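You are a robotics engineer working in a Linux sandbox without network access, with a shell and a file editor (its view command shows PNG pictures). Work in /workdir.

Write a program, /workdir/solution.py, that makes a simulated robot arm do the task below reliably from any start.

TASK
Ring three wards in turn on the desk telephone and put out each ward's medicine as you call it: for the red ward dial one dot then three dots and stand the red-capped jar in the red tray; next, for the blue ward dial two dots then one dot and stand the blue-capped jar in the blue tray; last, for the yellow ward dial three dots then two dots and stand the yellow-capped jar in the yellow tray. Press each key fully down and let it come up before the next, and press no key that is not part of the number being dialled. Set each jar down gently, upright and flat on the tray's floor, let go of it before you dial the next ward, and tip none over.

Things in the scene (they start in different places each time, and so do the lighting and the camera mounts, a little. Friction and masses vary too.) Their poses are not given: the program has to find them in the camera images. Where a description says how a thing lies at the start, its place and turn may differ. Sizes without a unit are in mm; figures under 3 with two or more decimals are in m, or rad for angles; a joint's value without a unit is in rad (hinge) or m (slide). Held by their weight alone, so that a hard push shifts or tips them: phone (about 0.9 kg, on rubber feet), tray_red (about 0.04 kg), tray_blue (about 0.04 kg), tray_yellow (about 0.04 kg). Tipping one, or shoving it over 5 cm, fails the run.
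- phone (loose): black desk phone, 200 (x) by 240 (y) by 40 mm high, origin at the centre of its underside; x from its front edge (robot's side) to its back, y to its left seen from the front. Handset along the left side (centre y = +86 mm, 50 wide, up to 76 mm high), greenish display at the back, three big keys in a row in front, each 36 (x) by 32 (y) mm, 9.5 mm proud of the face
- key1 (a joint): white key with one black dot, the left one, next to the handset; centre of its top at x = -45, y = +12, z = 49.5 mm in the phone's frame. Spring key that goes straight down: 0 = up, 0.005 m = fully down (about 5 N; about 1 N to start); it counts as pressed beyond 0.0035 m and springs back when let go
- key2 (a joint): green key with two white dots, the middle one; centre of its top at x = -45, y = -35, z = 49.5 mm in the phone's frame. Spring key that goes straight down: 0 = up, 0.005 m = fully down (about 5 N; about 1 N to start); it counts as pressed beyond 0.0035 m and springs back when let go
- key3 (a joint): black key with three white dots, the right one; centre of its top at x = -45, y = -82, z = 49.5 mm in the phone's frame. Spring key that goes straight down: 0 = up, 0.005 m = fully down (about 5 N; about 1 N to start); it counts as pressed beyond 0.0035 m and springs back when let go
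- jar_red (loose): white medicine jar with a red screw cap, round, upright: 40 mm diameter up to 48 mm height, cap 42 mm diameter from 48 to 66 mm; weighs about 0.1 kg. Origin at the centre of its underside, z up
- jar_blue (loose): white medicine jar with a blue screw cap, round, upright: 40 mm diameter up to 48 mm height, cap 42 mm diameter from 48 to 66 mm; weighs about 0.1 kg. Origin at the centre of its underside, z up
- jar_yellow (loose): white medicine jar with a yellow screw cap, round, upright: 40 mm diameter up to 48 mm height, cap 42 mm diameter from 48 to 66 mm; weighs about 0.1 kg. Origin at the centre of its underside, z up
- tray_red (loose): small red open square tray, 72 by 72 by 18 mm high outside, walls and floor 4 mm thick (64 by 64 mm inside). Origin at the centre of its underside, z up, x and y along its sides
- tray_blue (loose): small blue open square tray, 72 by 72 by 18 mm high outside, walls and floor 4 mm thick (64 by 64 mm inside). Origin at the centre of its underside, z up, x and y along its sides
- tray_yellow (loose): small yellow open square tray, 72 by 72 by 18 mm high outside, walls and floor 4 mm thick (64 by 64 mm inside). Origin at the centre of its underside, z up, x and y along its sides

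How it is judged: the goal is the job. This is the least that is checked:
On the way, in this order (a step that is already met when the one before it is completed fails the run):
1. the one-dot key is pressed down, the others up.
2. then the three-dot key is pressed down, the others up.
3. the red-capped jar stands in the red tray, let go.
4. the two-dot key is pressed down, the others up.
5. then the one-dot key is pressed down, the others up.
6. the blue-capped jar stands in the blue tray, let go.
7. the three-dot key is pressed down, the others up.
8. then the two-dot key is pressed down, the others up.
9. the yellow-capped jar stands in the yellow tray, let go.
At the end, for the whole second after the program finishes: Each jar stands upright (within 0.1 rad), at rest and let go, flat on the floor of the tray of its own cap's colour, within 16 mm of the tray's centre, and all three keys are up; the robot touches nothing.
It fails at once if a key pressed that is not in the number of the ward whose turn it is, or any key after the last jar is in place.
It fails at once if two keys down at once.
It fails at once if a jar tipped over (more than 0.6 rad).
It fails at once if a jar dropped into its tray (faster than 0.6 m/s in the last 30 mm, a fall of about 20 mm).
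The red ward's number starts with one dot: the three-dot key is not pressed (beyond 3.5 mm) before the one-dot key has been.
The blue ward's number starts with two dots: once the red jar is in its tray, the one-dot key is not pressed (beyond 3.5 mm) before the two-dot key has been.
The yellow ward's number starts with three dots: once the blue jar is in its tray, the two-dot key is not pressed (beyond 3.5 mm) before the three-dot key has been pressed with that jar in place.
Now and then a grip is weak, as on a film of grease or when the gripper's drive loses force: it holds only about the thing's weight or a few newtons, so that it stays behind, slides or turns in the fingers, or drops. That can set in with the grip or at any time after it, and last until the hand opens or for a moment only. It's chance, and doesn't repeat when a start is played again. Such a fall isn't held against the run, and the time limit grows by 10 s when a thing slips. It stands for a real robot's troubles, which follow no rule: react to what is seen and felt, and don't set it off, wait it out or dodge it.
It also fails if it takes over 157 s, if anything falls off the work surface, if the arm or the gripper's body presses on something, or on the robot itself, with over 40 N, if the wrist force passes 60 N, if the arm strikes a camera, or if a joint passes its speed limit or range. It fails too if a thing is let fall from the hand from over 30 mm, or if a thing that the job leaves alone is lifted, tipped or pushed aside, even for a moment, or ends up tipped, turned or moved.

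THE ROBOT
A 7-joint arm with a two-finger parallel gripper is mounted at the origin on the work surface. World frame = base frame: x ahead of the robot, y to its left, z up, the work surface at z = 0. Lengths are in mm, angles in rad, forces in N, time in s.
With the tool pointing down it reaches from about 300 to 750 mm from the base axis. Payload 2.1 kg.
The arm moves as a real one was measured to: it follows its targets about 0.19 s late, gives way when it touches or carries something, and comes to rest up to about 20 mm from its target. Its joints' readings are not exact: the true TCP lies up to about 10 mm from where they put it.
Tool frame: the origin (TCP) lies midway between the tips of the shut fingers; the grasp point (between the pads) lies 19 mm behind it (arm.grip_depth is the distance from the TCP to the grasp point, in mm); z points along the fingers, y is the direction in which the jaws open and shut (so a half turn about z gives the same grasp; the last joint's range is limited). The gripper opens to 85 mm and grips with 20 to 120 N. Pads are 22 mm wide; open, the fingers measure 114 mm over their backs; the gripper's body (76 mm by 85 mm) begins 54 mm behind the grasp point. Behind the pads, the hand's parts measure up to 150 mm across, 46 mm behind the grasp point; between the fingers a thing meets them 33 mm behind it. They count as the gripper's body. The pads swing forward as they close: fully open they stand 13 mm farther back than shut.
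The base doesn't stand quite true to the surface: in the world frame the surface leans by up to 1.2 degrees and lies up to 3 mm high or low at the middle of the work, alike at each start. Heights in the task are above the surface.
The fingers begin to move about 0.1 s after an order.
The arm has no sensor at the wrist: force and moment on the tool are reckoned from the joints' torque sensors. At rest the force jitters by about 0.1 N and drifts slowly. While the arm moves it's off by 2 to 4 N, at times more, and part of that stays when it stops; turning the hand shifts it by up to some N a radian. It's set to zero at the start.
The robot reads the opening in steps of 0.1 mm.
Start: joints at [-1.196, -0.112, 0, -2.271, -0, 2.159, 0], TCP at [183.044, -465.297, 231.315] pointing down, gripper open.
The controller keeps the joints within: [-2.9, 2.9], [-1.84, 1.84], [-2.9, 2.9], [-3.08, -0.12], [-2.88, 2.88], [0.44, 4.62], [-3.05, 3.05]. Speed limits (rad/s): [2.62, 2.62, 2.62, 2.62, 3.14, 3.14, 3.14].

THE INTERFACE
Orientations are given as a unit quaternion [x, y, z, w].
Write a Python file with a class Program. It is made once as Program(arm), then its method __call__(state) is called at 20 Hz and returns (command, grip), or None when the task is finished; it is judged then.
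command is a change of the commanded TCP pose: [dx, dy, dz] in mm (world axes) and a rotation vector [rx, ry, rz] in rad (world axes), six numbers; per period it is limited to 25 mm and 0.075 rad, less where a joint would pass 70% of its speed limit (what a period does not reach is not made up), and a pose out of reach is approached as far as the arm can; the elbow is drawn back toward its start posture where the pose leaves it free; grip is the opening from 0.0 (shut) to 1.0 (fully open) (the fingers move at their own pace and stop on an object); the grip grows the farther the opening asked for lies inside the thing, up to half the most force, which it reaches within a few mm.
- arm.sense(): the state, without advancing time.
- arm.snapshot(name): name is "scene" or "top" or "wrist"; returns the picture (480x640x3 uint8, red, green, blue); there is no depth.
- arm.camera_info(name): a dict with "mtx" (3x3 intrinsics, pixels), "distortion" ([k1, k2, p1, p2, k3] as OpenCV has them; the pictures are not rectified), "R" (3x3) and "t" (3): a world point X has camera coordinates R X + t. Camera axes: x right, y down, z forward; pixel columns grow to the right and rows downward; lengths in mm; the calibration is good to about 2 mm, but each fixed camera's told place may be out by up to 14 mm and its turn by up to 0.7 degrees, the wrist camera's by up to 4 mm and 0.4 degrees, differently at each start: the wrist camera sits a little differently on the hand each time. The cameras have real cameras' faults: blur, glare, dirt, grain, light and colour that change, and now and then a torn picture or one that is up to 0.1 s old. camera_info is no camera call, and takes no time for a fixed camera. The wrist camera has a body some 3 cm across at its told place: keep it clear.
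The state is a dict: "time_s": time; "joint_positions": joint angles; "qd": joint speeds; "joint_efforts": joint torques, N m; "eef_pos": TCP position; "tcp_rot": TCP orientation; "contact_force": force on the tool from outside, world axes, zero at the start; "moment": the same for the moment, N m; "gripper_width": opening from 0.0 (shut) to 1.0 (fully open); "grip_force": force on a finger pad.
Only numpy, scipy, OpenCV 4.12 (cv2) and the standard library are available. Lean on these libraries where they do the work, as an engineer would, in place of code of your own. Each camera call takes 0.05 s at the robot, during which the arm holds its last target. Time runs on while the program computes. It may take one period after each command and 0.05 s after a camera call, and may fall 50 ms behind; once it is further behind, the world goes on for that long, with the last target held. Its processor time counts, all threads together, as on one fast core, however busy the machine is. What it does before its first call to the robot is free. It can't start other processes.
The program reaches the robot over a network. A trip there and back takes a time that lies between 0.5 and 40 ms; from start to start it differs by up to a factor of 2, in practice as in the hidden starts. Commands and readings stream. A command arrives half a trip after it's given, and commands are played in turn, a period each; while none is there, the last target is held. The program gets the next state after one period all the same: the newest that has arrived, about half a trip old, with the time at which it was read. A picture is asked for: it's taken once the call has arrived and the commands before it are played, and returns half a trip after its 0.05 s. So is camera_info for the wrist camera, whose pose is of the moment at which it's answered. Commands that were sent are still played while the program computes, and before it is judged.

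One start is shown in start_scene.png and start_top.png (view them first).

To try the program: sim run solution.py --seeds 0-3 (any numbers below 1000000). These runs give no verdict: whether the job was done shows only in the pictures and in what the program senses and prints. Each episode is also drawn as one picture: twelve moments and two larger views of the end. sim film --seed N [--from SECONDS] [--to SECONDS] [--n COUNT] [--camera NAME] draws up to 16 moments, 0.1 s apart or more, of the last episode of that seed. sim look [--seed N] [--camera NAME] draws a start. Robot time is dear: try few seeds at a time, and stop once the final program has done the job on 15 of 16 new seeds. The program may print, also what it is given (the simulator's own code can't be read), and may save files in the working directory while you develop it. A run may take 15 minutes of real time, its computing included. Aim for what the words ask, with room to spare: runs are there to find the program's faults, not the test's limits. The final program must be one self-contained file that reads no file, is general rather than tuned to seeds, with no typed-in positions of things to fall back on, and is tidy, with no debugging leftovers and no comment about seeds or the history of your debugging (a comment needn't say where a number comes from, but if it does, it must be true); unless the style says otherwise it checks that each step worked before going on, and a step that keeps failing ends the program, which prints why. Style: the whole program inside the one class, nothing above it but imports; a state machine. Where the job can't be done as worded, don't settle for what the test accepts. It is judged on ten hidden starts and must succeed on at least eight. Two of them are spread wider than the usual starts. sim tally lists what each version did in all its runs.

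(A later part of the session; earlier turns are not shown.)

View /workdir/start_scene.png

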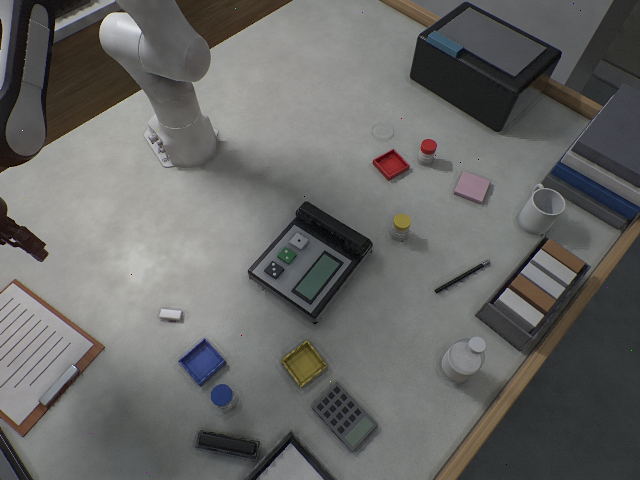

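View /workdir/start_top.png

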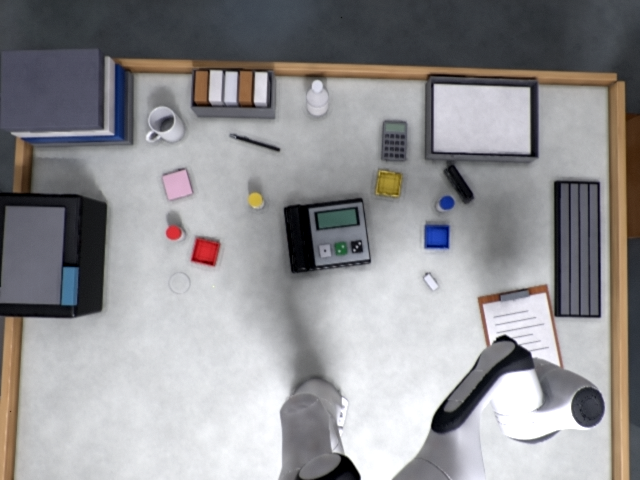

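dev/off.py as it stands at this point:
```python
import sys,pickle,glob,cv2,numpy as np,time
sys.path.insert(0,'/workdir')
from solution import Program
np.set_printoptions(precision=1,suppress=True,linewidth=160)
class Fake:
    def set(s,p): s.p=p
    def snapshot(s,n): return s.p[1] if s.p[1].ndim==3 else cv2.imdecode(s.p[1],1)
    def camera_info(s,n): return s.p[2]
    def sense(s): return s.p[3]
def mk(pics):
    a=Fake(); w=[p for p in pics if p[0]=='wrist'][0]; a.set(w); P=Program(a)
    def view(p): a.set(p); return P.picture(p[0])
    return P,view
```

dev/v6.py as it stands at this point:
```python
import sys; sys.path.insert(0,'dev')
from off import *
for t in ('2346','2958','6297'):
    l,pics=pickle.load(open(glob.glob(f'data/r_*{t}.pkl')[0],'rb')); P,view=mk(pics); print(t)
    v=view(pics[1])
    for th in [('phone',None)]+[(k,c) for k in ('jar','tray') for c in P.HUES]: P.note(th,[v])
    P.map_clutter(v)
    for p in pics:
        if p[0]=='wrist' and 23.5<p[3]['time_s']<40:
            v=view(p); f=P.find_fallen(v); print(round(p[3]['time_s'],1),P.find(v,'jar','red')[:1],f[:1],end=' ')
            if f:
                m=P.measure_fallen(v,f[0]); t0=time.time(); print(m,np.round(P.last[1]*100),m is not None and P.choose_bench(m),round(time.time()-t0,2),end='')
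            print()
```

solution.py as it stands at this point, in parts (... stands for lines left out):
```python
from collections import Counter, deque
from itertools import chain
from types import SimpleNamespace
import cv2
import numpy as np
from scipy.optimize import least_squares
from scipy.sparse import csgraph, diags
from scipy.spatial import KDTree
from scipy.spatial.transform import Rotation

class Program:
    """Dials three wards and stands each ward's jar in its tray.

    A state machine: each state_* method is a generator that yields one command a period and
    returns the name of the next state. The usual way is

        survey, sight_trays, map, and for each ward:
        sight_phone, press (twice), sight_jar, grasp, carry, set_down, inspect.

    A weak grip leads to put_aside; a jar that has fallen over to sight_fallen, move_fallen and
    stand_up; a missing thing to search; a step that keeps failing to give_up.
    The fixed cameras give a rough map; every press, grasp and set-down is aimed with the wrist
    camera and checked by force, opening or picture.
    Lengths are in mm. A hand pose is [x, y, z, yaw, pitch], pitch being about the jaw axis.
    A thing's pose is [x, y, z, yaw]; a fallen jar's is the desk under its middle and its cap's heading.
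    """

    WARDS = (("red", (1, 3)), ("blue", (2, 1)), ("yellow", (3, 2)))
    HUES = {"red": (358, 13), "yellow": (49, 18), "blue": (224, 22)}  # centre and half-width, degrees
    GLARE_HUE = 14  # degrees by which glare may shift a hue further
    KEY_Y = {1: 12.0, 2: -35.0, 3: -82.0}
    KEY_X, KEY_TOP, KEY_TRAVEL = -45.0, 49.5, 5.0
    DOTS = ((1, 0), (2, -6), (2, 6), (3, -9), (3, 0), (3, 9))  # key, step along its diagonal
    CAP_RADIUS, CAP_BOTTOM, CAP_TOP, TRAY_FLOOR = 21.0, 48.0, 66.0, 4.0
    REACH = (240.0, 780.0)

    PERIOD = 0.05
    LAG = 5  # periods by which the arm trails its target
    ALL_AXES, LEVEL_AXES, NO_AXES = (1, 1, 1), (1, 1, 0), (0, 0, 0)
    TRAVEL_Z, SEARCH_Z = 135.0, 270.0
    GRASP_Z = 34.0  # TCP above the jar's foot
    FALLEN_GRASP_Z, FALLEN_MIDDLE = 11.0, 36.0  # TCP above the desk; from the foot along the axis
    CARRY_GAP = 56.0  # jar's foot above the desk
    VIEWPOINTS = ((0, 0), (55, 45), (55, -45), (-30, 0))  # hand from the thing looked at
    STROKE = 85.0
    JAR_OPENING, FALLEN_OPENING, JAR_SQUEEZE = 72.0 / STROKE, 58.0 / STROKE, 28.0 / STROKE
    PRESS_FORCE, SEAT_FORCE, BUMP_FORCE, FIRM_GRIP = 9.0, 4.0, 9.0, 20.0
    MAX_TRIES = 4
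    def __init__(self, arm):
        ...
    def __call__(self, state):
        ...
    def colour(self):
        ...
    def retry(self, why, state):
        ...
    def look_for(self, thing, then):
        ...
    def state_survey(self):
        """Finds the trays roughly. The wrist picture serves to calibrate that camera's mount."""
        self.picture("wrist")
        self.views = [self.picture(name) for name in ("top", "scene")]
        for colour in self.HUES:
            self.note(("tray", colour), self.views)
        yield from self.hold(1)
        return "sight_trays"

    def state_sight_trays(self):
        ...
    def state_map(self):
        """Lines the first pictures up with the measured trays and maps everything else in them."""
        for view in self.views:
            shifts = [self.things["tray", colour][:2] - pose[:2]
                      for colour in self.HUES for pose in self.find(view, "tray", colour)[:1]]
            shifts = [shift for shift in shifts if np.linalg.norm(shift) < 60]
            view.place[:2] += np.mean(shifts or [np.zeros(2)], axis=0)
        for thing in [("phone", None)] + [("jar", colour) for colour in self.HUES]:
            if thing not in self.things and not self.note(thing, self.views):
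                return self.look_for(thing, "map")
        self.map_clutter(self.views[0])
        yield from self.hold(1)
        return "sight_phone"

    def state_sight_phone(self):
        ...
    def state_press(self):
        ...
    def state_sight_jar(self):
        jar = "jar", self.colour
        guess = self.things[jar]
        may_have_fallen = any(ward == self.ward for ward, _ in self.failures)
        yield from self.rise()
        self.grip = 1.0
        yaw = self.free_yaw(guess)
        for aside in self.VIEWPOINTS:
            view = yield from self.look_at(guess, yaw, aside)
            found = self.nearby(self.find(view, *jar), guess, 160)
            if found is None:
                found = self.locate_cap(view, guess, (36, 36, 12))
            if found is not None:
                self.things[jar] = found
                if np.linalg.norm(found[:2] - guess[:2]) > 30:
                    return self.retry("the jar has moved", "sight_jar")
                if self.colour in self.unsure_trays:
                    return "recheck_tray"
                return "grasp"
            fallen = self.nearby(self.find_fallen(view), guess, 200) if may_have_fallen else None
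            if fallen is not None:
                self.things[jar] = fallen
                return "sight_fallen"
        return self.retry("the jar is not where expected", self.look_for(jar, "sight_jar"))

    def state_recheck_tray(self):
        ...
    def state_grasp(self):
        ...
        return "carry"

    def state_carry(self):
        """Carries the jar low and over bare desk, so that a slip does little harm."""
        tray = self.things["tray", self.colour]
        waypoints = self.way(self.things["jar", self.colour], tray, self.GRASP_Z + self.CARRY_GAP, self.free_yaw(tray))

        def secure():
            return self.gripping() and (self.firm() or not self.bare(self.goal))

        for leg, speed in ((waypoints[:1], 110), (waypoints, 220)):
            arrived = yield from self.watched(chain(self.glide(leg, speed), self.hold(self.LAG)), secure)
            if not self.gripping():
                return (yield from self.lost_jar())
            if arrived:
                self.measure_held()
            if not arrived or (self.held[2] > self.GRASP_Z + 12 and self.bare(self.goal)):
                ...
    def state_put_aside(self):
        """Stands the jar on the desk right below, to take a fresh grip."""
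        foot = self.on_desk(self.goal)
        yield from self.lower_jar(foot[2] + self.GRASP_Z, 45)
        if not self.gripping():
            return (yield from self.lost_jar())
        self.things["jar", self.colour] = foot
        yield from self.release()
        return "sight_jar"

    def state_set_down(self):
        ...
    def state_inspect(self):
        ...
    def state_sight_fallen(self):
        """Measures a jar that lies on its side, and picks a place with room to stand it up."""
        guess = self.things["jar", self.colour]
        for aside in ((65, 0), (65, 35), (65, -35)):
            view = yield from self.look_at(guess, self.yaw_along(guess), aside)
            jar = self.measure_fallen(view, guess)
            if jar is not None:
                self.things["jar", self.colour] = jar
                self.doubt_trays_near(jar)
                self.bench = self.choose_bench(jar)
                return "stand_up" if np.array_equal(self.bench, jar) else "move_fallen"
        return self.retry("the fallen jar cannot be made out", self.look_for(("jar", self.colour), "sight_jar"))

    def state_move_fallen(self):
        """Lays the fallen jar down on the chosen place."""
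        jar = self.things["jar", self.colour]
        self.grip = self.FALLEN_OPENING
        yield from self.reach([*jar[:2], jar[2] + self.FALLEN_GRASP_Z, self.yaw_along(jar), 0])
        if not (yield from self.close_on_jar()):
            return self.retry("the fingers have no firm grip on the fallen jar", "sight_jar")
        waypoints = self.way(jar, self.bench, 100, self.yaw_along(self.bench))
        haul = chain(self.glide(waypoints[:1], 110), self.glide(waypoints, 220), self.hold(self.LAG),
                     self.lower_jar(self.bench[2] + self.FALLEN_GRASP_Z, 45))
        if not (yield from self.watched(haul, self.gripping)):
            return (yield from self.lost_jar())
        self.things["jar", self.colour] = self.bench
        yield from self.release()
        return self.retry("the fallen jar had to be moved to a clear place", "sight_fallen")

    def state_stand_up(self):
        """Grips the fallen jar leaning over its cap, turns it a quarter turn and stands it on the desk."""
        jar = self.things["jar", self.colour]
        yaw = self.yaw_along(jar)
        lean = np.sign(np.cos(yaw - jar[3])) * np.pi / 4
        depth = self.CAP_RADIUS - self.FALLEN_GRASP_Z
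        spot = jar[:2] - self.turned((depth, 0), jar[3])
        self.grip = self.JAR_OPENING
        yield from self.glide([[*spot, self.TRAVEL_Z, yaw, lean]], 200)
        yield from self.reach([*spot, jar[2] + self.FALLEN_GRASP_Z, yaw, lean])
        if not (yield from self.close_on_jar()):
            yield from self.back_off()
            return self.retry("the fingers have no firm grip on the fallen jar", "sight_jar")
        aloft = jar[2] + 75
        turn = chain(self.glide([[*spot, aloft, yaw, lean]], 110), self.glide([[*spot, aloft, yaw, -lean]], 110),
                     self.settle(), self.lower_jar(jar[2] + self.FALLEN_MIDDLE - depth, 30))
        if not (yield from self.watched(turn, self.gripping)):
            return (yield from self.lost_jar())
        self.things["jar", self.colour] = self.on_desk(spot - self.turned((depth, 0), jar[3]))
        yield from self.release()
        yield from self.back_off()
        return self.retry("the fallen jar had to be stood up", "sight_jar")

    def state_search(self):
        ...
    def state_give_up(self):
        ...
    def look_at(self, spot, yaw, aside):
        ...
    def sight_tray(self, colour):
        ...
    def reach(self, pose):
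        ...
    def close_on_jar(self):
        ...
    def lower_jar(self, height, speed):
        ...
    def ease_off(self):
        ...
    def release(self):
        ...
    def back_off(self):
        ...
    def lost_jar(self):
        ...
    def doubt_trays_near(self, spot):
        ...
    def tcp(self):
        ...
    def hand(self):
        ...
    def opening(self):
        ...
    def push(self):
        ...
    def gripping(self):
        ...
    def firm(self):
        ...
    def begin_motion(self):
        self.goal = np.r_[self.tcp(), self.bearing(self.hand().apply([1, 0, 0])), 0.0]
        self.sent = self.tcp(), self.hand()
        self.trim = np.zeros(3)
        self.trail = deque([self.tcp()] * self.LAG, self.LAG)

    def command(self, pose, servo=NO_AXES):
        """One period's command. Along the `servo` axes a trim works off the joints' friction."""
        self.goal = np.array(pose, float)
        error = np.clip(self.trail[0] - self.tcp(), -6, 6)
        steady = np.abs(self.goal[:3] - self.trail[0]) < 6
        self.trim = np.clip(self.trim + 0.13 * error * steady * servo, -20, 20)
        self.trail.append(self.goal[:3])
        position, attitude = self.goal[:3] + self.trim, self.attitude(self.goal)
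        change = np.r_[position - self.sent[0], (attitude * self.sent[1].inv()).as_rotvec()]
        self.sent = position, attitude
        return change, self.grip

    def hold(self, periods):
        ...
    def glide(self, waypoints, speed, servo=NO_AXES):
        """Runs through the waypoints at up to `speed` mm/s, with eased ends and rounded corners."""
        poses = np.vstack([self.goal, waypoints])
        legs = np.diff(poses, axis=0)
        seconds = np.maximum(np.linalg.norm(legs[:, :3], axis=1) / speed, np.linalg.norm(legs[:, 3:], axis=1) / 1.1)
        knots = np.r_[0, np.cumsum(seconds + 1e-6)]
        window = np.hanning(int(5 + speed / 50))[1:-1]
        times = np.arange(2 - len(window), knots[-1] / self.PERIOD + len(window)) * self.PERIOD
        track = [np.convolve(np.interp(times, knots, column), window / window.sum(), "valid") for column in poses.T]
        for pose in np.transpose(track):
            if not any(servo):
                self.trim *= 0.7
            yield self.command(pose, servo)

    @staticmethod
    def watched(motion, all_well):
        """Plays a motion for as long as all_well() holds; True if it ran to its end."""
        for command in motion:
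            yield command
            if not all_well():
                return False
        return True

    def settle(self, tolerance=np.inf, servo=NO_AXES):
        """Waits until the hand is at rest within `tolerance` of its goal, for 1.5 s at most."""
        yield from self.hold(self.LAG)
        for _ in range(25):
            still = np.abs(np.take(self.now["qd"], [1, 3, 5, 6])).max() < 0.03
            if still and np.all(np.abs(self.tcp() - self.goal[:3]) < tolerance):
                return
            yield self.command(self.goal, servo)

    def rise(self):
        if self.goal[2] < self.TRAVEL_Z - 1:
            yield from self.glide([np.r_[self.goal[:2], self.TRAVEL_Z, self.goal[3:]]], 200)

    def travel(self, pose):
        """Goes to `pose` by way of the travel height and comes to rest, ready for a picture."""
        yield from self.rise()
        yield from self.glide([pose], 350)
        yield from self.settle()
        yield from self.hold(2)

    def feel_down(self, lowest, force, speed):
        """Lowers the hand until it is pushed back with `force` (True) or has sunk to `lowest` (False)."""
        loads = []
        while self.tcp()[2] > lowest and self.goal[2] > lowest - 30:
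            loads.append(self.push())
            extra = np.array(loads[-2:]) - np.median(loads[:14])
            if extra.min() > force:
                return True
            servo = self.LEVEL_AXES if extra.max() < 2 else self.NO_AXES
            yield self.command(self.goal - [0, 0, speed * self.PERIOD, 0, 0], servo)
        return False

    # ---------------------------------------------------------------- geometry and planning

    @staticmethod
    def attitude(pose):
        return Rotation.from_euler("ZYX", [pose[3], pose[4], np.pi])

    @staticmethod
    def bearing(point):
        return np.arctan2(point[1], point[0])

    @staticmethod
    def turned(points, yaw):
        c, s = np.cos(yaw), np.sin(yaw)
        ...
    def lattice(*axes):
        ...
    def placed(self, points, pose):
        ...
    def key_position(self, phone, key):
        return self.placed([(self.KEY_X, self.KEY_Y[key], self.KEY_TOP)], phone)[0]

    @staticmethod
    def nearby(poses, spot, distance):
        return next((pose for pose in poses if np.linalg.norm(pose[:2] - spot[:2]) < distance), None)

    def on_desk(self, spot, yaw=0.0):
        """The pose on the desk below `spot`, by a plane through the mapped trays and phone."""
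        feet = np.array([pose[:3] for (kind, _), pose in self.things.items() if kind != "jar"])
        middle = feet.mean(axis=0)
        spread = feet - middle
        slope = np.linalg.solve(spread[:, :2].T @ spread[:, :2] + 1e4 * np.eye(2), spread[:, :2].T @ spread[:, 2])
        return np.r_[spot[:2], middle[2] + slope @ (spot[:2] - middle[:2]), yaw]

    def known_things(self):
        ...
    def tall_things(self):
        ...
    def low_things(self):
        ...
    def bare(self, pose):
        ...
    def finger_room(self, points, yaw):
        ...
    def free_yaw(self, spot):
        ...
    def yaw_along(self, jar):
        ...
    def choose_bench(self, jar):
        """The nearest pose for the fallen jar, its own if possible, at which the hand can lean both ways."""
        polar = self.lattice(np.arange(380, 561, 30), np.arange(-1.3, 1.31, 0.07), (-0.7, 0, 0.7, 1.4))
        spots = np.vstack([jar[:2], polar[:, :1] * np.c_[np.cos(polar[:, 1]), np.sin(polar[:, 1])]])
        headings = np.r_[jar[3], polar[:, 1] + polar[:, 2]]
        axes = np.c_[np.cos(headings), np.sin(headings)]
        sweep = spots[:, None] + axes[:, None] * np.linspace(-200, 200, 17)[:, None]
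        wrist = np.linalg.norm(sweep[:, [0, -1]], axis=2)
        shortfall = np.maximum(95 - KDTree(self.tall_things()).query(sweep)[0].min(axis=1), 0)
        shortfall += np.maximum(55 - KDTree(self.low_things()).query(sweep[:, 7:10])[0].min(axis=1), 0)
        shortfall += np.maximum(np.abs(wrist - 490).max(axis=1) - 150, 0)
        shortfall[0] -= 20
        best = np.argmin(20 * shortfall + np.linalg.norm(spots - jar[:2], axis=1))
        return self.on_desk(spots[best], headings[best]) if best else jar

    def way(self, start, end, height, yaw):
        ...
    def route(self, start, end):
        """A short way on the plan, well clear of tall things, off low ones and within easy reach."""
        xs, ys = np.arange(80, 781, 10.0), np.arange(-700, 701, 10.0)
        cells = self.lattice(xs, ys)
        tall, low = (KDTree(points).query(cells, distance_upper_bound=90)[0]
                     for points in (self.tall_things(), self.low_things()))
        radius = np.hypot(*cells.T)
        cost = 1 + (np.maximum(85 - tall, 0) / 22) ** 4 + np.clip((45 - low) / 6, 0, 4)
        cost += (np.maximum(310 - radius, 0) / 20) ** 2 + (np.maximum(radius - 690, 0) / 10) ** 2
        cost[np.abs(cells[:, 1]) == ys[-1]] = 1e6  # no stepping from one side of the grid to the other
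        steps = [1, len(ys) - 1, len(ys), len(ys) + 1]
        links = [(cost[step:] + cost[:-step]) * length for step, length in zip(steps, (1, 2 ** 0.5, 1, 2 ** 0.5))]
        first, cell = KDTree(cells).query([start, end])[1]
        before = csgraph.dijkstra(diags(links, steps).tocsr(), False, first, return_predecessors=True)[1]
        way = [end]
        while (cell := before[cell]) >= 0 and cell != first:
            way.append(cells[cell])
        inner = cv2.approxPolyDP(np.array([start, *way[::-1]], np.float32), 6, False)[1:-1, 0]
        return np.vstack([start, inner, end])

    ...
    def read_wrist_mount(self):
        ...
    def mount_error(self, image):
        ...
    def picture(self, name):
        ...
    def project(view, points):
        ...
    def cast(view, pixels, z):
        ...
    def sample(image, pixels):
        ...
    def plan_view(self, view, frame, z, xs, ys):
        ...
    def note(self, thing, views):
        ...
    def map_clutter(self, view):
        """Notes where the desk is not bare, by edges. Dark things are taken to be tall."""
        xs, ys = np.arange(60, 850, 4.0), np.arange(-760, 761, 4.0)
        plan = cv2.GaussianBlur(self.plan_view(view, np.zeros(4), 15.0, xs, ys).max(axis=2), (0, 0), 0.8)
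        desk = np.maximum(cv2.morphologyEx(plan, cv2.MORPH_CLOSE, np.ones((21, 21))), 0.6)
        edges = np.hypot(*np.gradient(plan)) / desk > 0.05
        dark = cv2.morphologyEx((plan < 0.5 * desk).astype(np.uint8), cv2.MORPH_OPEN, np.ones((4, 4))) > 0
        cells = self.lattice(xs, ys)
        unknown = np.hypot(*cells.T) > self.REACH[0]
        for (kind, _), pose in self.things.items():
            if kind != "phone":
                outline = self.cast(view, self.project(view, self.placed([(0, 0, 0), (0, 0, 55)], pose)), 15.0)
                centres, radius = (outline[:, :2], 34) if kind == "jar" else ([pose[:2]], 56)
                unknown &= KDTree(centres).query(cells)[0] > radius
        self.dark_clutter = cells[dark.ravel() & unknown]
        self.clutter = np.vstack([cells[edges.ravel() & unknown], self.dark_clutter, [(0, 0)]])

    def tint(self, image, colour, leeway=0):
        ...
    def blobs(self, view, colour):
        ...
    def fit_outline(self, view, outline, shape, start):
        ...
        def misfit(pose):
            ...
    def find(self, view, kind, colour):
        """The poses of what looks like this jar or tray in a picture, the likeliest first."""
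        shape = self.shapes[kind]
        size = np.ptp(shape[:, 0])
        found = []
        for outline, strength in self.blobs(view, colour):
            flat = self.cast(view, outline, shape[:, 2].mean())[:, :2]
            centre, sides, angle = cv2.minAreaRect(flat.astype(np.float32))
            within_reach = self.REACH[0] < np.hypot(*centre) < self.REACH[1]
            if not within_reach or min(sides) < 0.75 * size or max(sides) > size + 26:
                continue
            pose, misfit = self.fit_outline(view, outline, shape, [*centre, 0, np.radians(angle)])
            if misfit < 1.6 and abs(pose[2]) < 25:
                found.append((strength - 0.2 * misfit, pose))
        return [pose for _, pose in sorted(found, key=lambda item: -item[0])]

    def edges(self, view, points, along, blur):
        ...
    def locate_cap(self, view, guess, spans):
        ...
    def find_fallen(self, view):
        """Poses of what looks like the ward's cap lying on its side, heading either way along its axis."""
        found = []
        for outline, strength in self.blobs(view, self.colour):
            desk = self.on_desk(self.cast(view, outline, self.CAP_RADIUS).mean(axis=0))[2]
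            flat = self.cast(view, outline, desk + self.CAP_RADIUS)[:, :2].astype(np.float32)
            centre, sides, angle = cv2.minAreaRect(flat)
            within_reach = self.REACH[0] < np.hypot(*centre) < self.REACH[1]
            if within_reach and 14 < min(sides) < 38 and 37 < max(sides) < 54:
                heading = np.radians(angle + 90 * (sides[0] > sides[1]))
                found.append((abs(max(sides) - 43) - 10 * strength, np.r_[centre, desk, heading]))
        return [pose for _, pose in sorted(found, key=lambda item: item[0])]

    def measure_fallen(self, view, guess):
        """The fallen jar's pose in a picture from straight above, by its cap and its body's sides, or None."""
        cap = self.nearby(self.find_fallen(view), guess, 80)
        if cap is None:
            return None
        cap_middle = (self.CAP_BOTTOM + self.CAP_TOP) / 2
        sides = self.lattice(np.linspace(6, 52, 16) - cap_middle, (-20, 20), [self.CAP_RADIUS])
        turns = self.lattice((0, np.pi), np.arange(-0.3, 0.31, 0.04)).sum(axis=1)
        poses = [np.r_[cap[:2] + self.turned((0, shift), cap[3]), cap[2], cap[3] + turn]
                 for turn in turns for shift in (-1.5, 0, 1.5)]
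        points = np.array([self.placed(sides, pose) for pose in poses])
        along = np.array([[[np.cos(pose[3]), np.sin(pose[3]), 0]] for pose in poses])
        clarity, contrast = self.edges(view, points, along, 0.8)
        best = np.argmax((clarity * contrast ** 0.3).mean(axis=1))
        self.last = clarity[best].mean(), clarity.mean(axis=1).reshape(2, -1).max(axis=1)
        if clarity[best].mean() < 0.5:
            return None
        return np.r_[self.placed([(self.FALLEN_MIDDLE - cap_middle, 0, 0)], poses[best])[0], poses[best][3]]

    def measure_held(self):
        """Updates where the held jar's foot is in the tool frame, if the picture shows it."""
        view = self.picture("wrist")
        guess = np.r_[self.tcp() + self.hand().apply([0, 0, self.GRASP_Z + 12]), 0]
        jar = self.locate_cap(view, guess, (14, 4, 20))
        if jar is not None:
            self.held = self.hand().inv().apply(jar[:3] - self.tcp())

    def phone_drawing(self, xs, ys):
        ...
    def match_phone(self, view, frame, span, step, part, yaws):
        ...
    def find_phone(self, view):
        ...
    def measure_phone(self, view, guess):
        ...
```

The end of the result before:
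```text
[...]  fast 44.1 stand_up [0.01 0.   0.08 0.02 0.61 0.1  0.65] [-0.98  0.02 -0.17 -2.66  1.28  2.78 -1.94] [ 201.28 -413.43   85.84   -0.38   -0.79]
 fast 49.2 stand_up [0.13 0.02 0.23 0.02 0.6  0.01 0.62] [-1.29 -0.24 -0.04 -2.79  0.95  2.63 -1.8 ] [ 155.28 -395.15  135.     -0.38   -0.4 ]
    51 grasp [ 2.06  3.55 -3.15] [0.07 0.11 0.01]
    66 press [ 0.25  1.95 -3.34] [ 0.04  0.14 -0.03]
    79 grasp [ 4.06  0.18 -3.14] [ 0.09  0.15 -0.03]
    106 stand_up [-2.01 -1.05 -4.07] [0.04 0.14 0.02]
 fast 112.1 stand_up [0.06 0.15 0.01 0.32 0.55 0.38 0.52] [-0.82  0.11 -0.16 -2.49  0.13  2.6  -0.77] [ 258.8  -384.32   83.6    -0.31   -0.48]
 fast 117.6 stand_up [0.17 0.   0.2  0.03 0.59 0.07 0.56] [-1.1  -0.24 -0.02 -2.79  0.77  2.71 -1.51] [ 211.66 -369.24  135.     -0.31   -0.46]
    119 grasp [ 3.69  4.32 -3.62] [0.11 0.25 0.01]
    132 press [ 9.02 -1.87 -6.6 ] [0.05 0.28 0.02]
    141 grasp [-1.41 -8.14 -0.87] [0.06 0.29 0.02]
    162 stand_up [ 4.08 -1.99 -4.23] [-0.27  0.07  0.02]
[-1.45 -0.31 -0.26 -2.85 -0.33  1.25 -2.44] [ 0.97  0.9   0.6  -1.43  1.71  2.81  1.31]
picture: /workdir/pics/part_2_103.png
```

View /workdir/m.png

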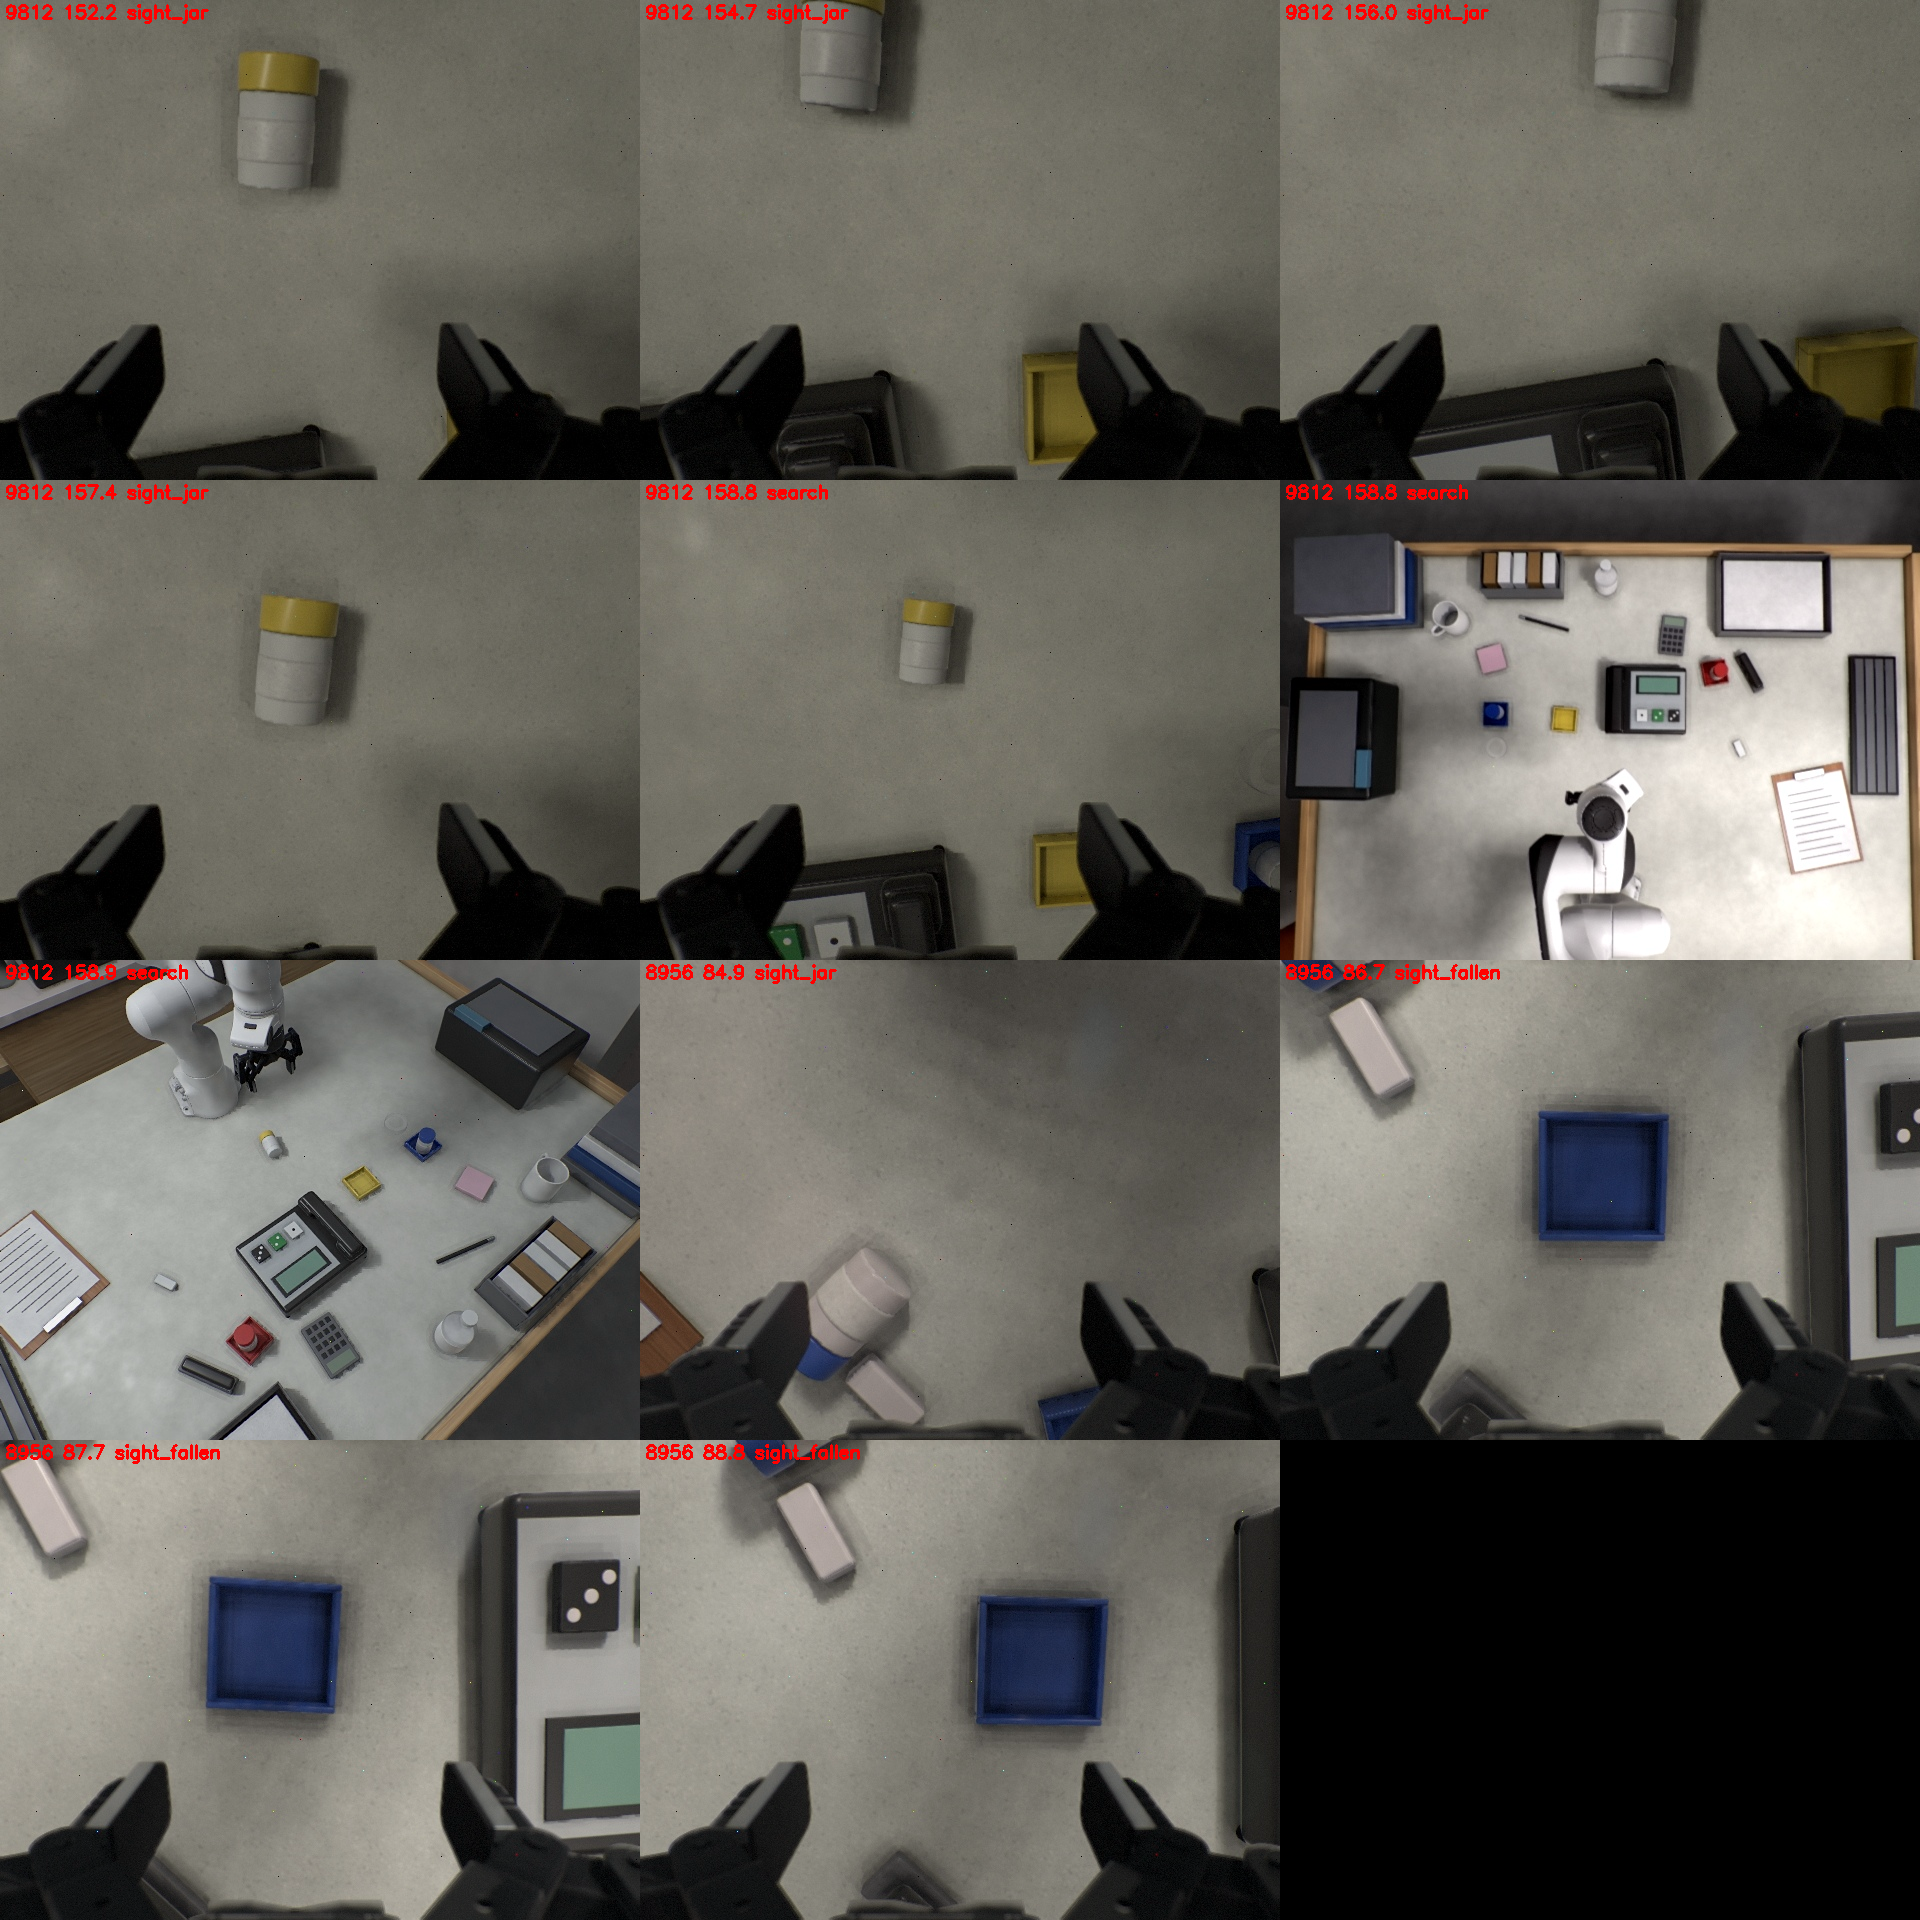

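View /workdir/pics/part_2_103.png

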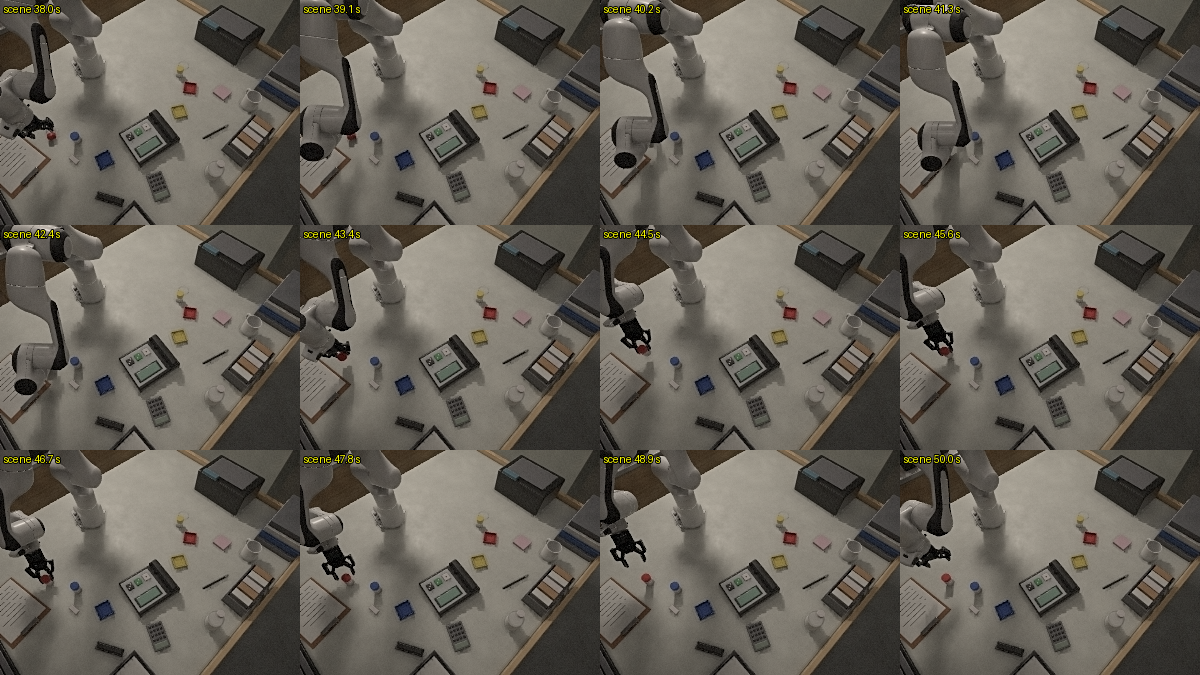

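```bash
cd /workdir; python3 - <<'E'
s=open('solution.py').read()
def between(a,b,new):
    global s
    i=s.index(a); j=s.index(b,i); s=s[:i]+new+s[j:]
def rep(a,b,n=1):
    global s
    assert s.count(a)==n,(a,s.count(a)); s=s.replace(a,b)
rep("REACH = (240.0, 780.0)","REACH = (200.0, 790.0)")
between("        position, attitude = self.goal[:3] + self.trim","    def hold(",'''        shift = self.limited(self.goal[:3] + self.trim - self.sent_position, 22)
        turn = self.limited((self.attitude(self.goal) * self.sent_attitude.inv()).as_rotvec(), 0.07)
        self.sent_position = self.sent_position + shift
        self.sent_attitude = Rotation.from_rotvec(turn) * self.sent_attitude
        return np.r_[shift, turn], self.grip

''')
rep("        self.sent = self.tcp(), self.hand()\n","        self.sent_position, self.sent_attitude = self.tcp(), self.hand()\n")
rep('''        seconds = np.maximum(np.linalg.norm(legs[:, :3], axis=1) / speed, np.linalg.norm(legs[:, 3:], axis=1) / 1.1)
''','''        turning = np.linalg.norm(legs[:, 3:] / self.TURN_RATES, axis=1)
        seconds = np.maximum(np.linalg.norm(legs[:, :3], axis=1) / speed, turning)
''')
rep("    TRAVEL_Z, SEARCH_Z =","    TURN_RATES = (1.1, 0.65)  # yaw and pitch, rad/s\n    TRAVEL_Z, SEARCH_Z =")
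between("    def rise(self):","    def feel_down",'''    def come_to_rest(self):
        """Settles in free air, and makes up any motion that the controller's limits have cut off."""
        yield from self.settle()
        displaced = np.linalg.norm(self.tcp() - self.sent_position) > 15
        tilted = (self.hand() * self.sent_attitude.inv()).magnitude() > 0.06
        if displaced:
            self.sent_position = self.tcp()
        if tilted:
            self.sent_attitude = self.hand()
        if displaced or tilted:
            yield from self.hold(self.LAG)
            yield from self.settle()

    def rise(self):
        if self.goal[2] < self.TRAVEL_Z - 1:
            yield from self.glide([np.r_[self.goal[:2], self.TRAVEL_Z, self.goal[3:]]], 200)

    def travel(self, pose):
        """Goes to `pose` at travel height, skirting the arm's base, and comes to rest for a picture."""
        yield from self.rise()
        line = np.linspace(self.goal, pose, 12)
        radius = np.hypot(*line[:, :2].T)
        least = np.minimum(np.linspace(radius[0], radius[-1], len(line)), 340)
        line[:, :2] *= np.maximum(least / radius, 1)[:, None]
        yield from self.glide(line[1:], 350)
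        yield from self.come_to_rest()
        yield from self.hold(2)

''')
rep('''    @staticmethod
    def bearing(''','''    @staticmethod
    def limited(vector, length):
        return vector * length / max(np.linalg.norm(vector), length)

    @staticmethod
    def bearing(''')
rep('''    def on_desk(self''','''    def within_reach(self, spot):
        return self.REACH[0] < np.hypot(*spot[:2]) < self.REACH[1] and abs(self.bearing(spot)) < 1.6

    def on_desk(self''')
rep("            within_reach = self.REACH[0] < np.hypot(*centre) < self.REACH[1]\n","",2)
rep("if not within_reach or","if not self.within_reach(centre) or"); rep("if within_reach and 14","if self.within_reach(centre) and 14")
rep('''        yield from self.glide([[*spot, self.TRAVEL_Z, yaw, lean]], 200)
''','''        yield from self.glide([[*spot, self.TRAVEL_Z, yaw, lean]], 200)
        yield from self.come_to_rest()
''')
rep("self.settle(), self.lower_jar(jar[2]","self.come_to_rest(), self.lower_jar(jar[2]")
between("        polar = self.lattice(","        spots = np","        polar = self.lattice(np.arange(380, 561, 30), np.arange(-1.4, 1.41, 0.07), (1.3, 1.55, 1.8))\n")
rep("        shortfall[0] -= 20\n","        shortfall[0] += 300 * max(abs(np.cos(jar[3] - self.bearing(jar))) - 0.45, 0) - 20\n")
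rep('''at which the hand can lean both ways."""''','''at which the hand can lean both ways.

        The jar should lie across the arm: leaning along the arm takes the wrist near a singularity.
        """''')
rep("xs, ys = np.arange(80, 781, 10.0)","xs, ys = np.arange(0, 781, 10.0)")
rep("xs, ys = np.arange(60, 850, 4.0)","xs, ys = np.arange(-100, 850, 4.0)")
rep("unknown = np.hypot(*cells.T) > self.REACH[0]","unknown = np.hypot(*cells.T) > 260  # nearer than this, the picture shows the arm")
rep("(np.maximum(310 - radius, 0) / 20) ** 2","(np.maximum(370 - radius, 0) / 35) ** 2")
rep('''        def secure():
            return self.gripping() and (self.firm() or not self.bare(self.goal))
''','''        def can_put_aside():
            return np.array_equal(self.goal[:2].round(), waypoints[0, :2].round()) or self.bare(self.goal)

        def secure():
            return self.gripping() and (self.firm() or not can_put_aside())
'''.replace("np.array_equal(self.goal[:2].round(), waypoints[0, :2].round())","np.linalg.norm(self.goal[:2] - waypoints[0, :2]) < 4"))
rep("self.GRASP_Z + 12 and self.bare(self.goal))","self.GRASP_Z + 12 and can_put_aside())")
rep('''        foot = self.on_desk(self.goal)
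''','''        foot = self.on_desk(self.goal)
        yield self.command(np.r_[self.goal[:2], min(self.goal[2], self.tcp()[2] + 5), self.goal[3:]])
''')
rep('''            fallen = self.nearby(self.find_fallen(view), guess, 200) if may_have_fallen else None
            if fallen is not None:
''','''            fallen = self.locate_fallen(view, guess, 110) if may_have_fallen else None
            if fallen is not None:
''')
rep("jar = self.measure_fallen(view, guess)","jar = self.locate_fallen(view, guess, 50)")
rep('''        yield from self.reach([*jar[:2], jar[2] + self.FALLEN_GRASP_Z, self.yaw_along(jar), 0])
''','''        in_tray = self.nearby((self.things["tray", colour] for colour in self.HUES), jar, 42) is not None
        height = self.TRAY_RIM + 4 if in_tray else self.FALLEN_GRASP_Z
        yield from self.reach([*jar[:2], jar[2] + height, self.yaw_along(jar), 0])
''')
rep("CAP_RADIUS, CAP_BOTTOM, CAP_TOP, TRAY_FLOOR = 21.0, 48.0, 66.0, 4.0","CAP_RADIUS, CAP_BOTTOM, CAP_TOP = 21.0, 48.0, 66.0\n    TRAY_FLOOR, TRAY_RIM = 4.0, 18.0")
between("    def measure_fallen(","    def measure_held",'''    def locate_fallen(self, view, guess, span):
        """The pose of the ward's jar lying within `span` of `guess`, or None.

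        Looks for two parallel sides with the cap's colour between them at one end only.
        """
        desk = self.on_desk(guess)
        grid = np.arange(-span - 44, span + 45, 2.0)
        middle = len(grid) // 2
        fine = np.arange(grid[0], grid[-1] + 0.5)
        plan = cv2.GaussianBlur(self.plan_view(view, desk, self.CAP_RADIUS + 3, fine, fine), (0, 0), 0.9)
        gx, gy = (slope[::2, ::2] for slope in np.gradient(plan, axis=(0, 1)))
        xx, xy, yy = ((a * b).sum(axis=2) for a, b in ((gx, gx), (gx, gy), (gy, gy)))
        tint = self.tint(plan, self.colour, self.GLARE_HUE)[::2, ::2]
        offsets = self.lattice(grid, grid)
        outside = (np.hypot(*offsets.T) > span).reshape(tint.shape)

        def mean_over(layer, along, across, heading):
            """For each place of the jar's middle, a layer's mean over a patch of the jar's own plan."""
            rows, columns = self.turned(self.lattice(along - self.FALLEN_MIDDLE, across), heading).T / 2
            kernel = np.histogram2d(rows, columns, [np.arange(-22.5, 23)] * 2)[0]
            return cv2.filter2D(layer.astype(np.float32), -1, kernel / kernel.sum())

        best = 0, None
        for heading in np.arange(0, 2 * np.pi, 0.07):
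            crossing = np.maximum((yy - xx) * np.cos(2 * heading) - 2 * xy * np.sin(2 * heading), 0)
            clarity = (crossing / (xx + yy + 0.012 ** 2)) ** 2
            sides = mean_over(clarity, np.arange(4, 63), (-20.3, 20.3), heading)
            cap = mean_over(tint, np.arange(50, 65), np.arange(-18, 19), heading)
            body = mean_over(tint, np.arange(10, 47), np.arange(-14, 15), heading)
            likeness = sides * np.clip((cap - body) / (cap + 0.05), 0, 1) * ~outside
            place = np.argmax(likeness)
            if likeness.flat[place] > best[0]:
                best = likeness.flat[place], np.r_[desk[:2] + offsets[place], desk[2], heading]
        self.last = best
        return best[1] if best[0] > 0.35 and self.within_reach(best[1]) else None

''')
s=s.replace("        middle = len(grid) // 2\n","")
open('solution.py','w').write(s)
E
cat > dev/v6.py <<'E'
import sys; sys.path.insert(0,'dev')
from off import *
fs=sorted(glob.glob('data/r_*')); neg=[]
for f in fs[-3:]+fs[8:12]:
    l,pics=pickle.load(open(f,'rb')); P,view=mk(pics); print(f); prev=None
    v=view(pics[1])
    for th in [('phone',None)]+[(k,c) for k in ('jar','tray') for c in P.HUES]: P.note(th,[v])
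    for i,p in enumerate(pics):
        if p[0]!='wrist': continue
        if p[4]=='sight_phone' and prev=='inspect': P.ward+=1
        prev=p[4]
        if p[4] in('sight_jar','sight_fallen','inspect','sight_trays'):
            v=view(p); t=time.time(); g=np.r_[P.tcp()+P.hand().apply([-65*(p[4]=='sight_fallen'),0,0]),0]
            r=P.locate_fallen(v,g,50 if p[4]=='sight_fallen' else 110); t=time.time()-t; ff=P.find_fallen(v)
            if p[4]=='sight_fallen' or ff or r is not None or (i+1<len(pics) and pics[i+1][4]=='sight_fallen'): print(' ',round(p[3]['time_s']),p[4],round(P.last[0],2),r,ff[:1],round(t,2))
            else: neg.append(P.last[0])
print(np.sort(neg)[-10:]*100)
E
python3 dev/v6.py
```

```text
data/r_1799219853768841636.pkl
  20 sight_jar 0.59 [413.3 297.6   0.1   5. ] [array([424. , 269.7,   0.1,   2.1])] 0.27
  26 sight_jar 0.72 [495.7 244.3   0.1   6.2] [array([520.4, 242.3,   0. ,   3.1])] 0.27
  28 sight_fallen 0.67 [487.8 240.3   0.    6.2] [array([513.4, 236.5,   0. ,   3.1])] 0.18
  39 sight_fallen 0.57 [425.  203.6   0.1   6. ] [array([447. , 198.1,   0.1,   2.9])] 0.18
  52 sight_jar 0.55 [403.7 234.    0.1   5. ] [] 0.26
  55 sight_jar 0.55 [403.5 233.1   0.1   5.2] [] 0.27
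  85 sight_jar 0.46 [ 391.4 -490.6    0.     3. ] [array([ 372. , -489.3,    0.1,    3. ])] 0.27
  86 sight_fallen 0.46 [ 394.3 -490.3    0.1    3. ] [array([ 373.3, -487.9,    0.1,    3. ])] 0.18
  97 sight_fallen 0.55 [ 242.  -405.1    0.2    2.9] [array([ 221.7, -398.8,    0.2,    2.8])] 0.18
  111 sight_jar 0.5 [ 240.2 -392.2    0.2    5.6] [array([ 264.9, -405.6,    0.2,    2.4])] 0.26
  136 sight_jar 0.52 [ 410.2 -224.5    0.1    5.2] [] 0.26
  143 sight_jar 0.25 None [array([ 451.1, -491.7,    0. ,    2.5])] 0.27
  145 sight_fallen 0.55 [ 424.5 -460.5    0.     5.3] [array([ 435.8, -477.7,    0.1,    2.3])] 0.18
  156 sight_fallen 0.44 [ 241.3 -402.8    0.2    5.9] [array([ 260.2, -411. ,    0.2,    2.8])] 0.18
  169 sight_jar 0.43 [ 201.3 -386.4    0.2    5.7] [] 0.27
  173 sight_jar 0.38 [ 195.  -382.9    0.2    5.7] [] 0.27
data/r_1799219853769838956.pkl
  2 sight_trays 0.37 [ 441.2 -322.6   -0.3    2.7] [] 0.27
  6 sight_trays 0.62 [457.1 333.1  -0.1   6.1] [] 0.27
  18 sight_jar 0.4 [ 451.3 -329.8   -0.5    2.7] [] 0.26
  24 sight_jar 0.72 [ 465.4 -363.3   -0.5    5.5] [array([ 481.4, -383.4,   -0.4,    2.2])] 0.27
  25 sight_fallen 0.63 [ 452.4 -358.9   -0.4    5.4] [array([ 465.9, -375.2,   -0.4,    2.3])] 0.18
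  38 sight_fallen 0.68 [ 210.1 -416.7   -0.9    6. ] [array([ 231.1, -425.7,   -0.8,    2.8])] 0.18
  51 sight_jar 0.62 [ 231.5 -451.    -0.9    2.4] [] 0.27
  64 inspect 0.63 [460.6 338.2  -0.1   6. ] [] 0.28
  76 sight_jar 0.61 [ 368.8 -364.2   -0.6    2.6] [array([ 476.6, -313.8,   -0.4,    2.8])] 0.27
  79 sight_jar 0.64 [ 371.9 -367.5   -0.6    2.5] [] 0.28
  85 sight_jar 0.54 [ 352.9 -411.4   -0.6    5. ] [array([ 472.9, -314. ,   -0.4,    2.9])] 0.27
  87 sight_fallen 0.25 None [] 0.18
  88 sight_fallen 0.27 None [] 0.18
  89 sight_fallen 0.24 None [] 0.18
  92 sight_jar 0.64 [ 348.7 -400.8   -0.6    5. ] [array([ 354.5, -419.4,   -0.6,    1.9])] 0.27
  95 sight_fallen 0.68 [ 344.2 -400.1   -0.6    5. ] [array([ 350.2, -422.8,   -0.6,    1.9])] 0.18
  106 sight_fallen 0.68 [ 267.6 -387.1   -0.7    6. ] [array([ 288.4, -394.1,   -0.7,    2.8])] 0.18
  119 sight_jar 0.67 [ 288.3 -417.9   -0.8    2.5] [] 0.27
  142 sight_jar 0.64 [448.  337.7  -0.3   2.9] [] 0.27
  148 sight_jar 0.53 [464.9 373.4  -0.3   1.3] [] 0.27
  151 sight_fallen 0.79 [471.7 375.2  -0.1   1.3] [array([477.3, 397.4,  -0.1,   1.3])] 0.18
  162 sight_fallen 0.77 [375.5 282.3  -0.3   1.3] [array([382.2, 303.7,  -0.3,   1.3])] 0.18
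data/r_1799219853847529812.pkl
  3 sight_trays 0.57 [ 651.7 -370.4    0.1    0.5] [] 0.27
  19 sight_jar 0.4 [401.9 301.1   0.3   4.5] [] 0.26
  29 sight_jar 0.67 [ 503.9 -377.5    0.3    4.6] [array([ 502. , -400.7,    0.3,    1.3])] 0.26
  31 sight_fallen 0.71 [ 501.6 -365.     0.3    4.6] [array([ 496.7, -389.9,    0.3,    1.4])] 0.18
  45 sight_fallen 0.73 [312.8 273.8   0.4   2.1] [array([302. , 291.5,   0.4,   2.1])] 0.18
  73 inspect 0.47 [ 636.5 -377.6    0.1    0.5] [] 0.27
  93 sight_jar 0.76 [358.6  42.4   0.4   0.1] [array([381.3,  45. ,   0.3,   0. ])] 0.26
  95 sight_fallen 0.73 [355.4  39.6   0.3   0.1] [array([376.8,  41.2,   0.3,   0.1])] 0.18
  107 sight_fallen 0.68 [314.8 272.3   0.4   2.2] [array([302.7, 291.3,   0.4,   2.1])] 0.18
  152 sight_jar 0.75 [249.4  20.9   0.4   2.9] [array([227.1,  26.3,   0.5,   2.9])] 0.26
  155 sight_jar 0.44 [261.7  41.9   0.3   2.9] [] 0.26
  157 sight_jar 0.75 [250.4  21.6   0.4   2.9] [array([229.4,  26.6,   0.5,   2.9])] 0.27
data/r_1799219192380111558.pkl
  32 inspect 0.47 [ 558.5 -492.3    0.     1.7] [] 0.26
  44 sight_jar 0.52 [ 370.7 -342.     0.3    1.8] [] 0.27
  70 sight_jar 0.68 [320.  335.5   0.6   1.8] [array([313.8, 363.7,   0.6,   1.9])] 0.26
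  82 inspect 0.44 [ 572.5 -234.5    0.1    2.2] [] 0.26
data/r_1799219192387284458.pkl
  5 sight_trays 0.45 [589.1 273.5  -0.1   3.6] [] 0.26
  6 sight_trays 0.49 [506.9 347.   -0.2   3.5] [] 0.26
  19 sight_jar 0.43 [515.8 357.1  -0.1   3.5] [] 0.27
  29 inspect 0.45 [583.3 277.1  -0.1   3.6] [] 0.26
  40 sight_jar 0.5 [ 620.4 -262.4    0.2    3.1] [] 0.26
  51 inspect 0.39 [ 561.6 -350.2    0.3    2.7] [] 0.26
  62 sight_jar 0.46 [ 528.8 -225.2    0.2    3.1] [] 0.26
  73 sight_jar 0.54 [554.6 279.2  -0.1   3.5] [] 0.26
  83 inspect 0.47 [579.5 294.9  -0.2   3.3] [] 0.26
data/r_1799219239852050719.pkl
  3 sight_trays 0.24 None [array([ 461.1, -276.9,   -0.5,    2.8])] 0.26
  20 sight_jar 0.57 [ 443.8 -232.7   -0.5    5.7] [array([ 454.8, -268.4,   -0.5,    3.1])] 0.26
  42 sight_jar 0.56 [466.9 342.3  -0.1   5.5] [] 0.27
  53 inspect 0.38 [292.4 346.9  -0.3   5.3] [] 0.27
  64 sight_jar 0.69 [ 437.5 -314.1   -0.5    5.7] [array([ 461.4, -338.4,   -0.5,    2.9])] 0.27
  78 inspect 0.33 None [array([496.1, 479.1,  -0. ,   2.8])] 0.27
  79 inspect 0.35 [462.8 533.    0.1   5.7] [] 0.27
  82 inspect 0.35 None [array([467.3, 479.3,  -0.1,   2.7])] 0.27
  83 sight_jar 0.37 [462.3 527.3  -0.    5.5] [] 0.27
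  93 inspect 0.31 None [array([498.6, 483.9,  -0. ,   2.7])] 0.28
data/r_1799219242427569855.pkl
  2 sight_trays 0.46 [ 355.8 -354.6    0.1    3.8] [] 0.28
  5 sight_trays 0.65 [512.6 158.6   0.1   1.9] [] 0.27
  19 sight_jar 0.62 [505.7 157.4   0.1   1.8] [] 0.27
  31 inspect 0.51 [ 320.4 -380.8    0.1    1.7] [] 0.27
  44 sight_jar 0.59 [ 536.  -421.3    0.     1.9] [] 0.27
  69 sight_jar 0.62 [ 516.  -211.5    0.1    1.8] [] 0.26
[31.5 31.9 32.4 32.4 33.  33.5 33.9 34.  34.  34.4]
```

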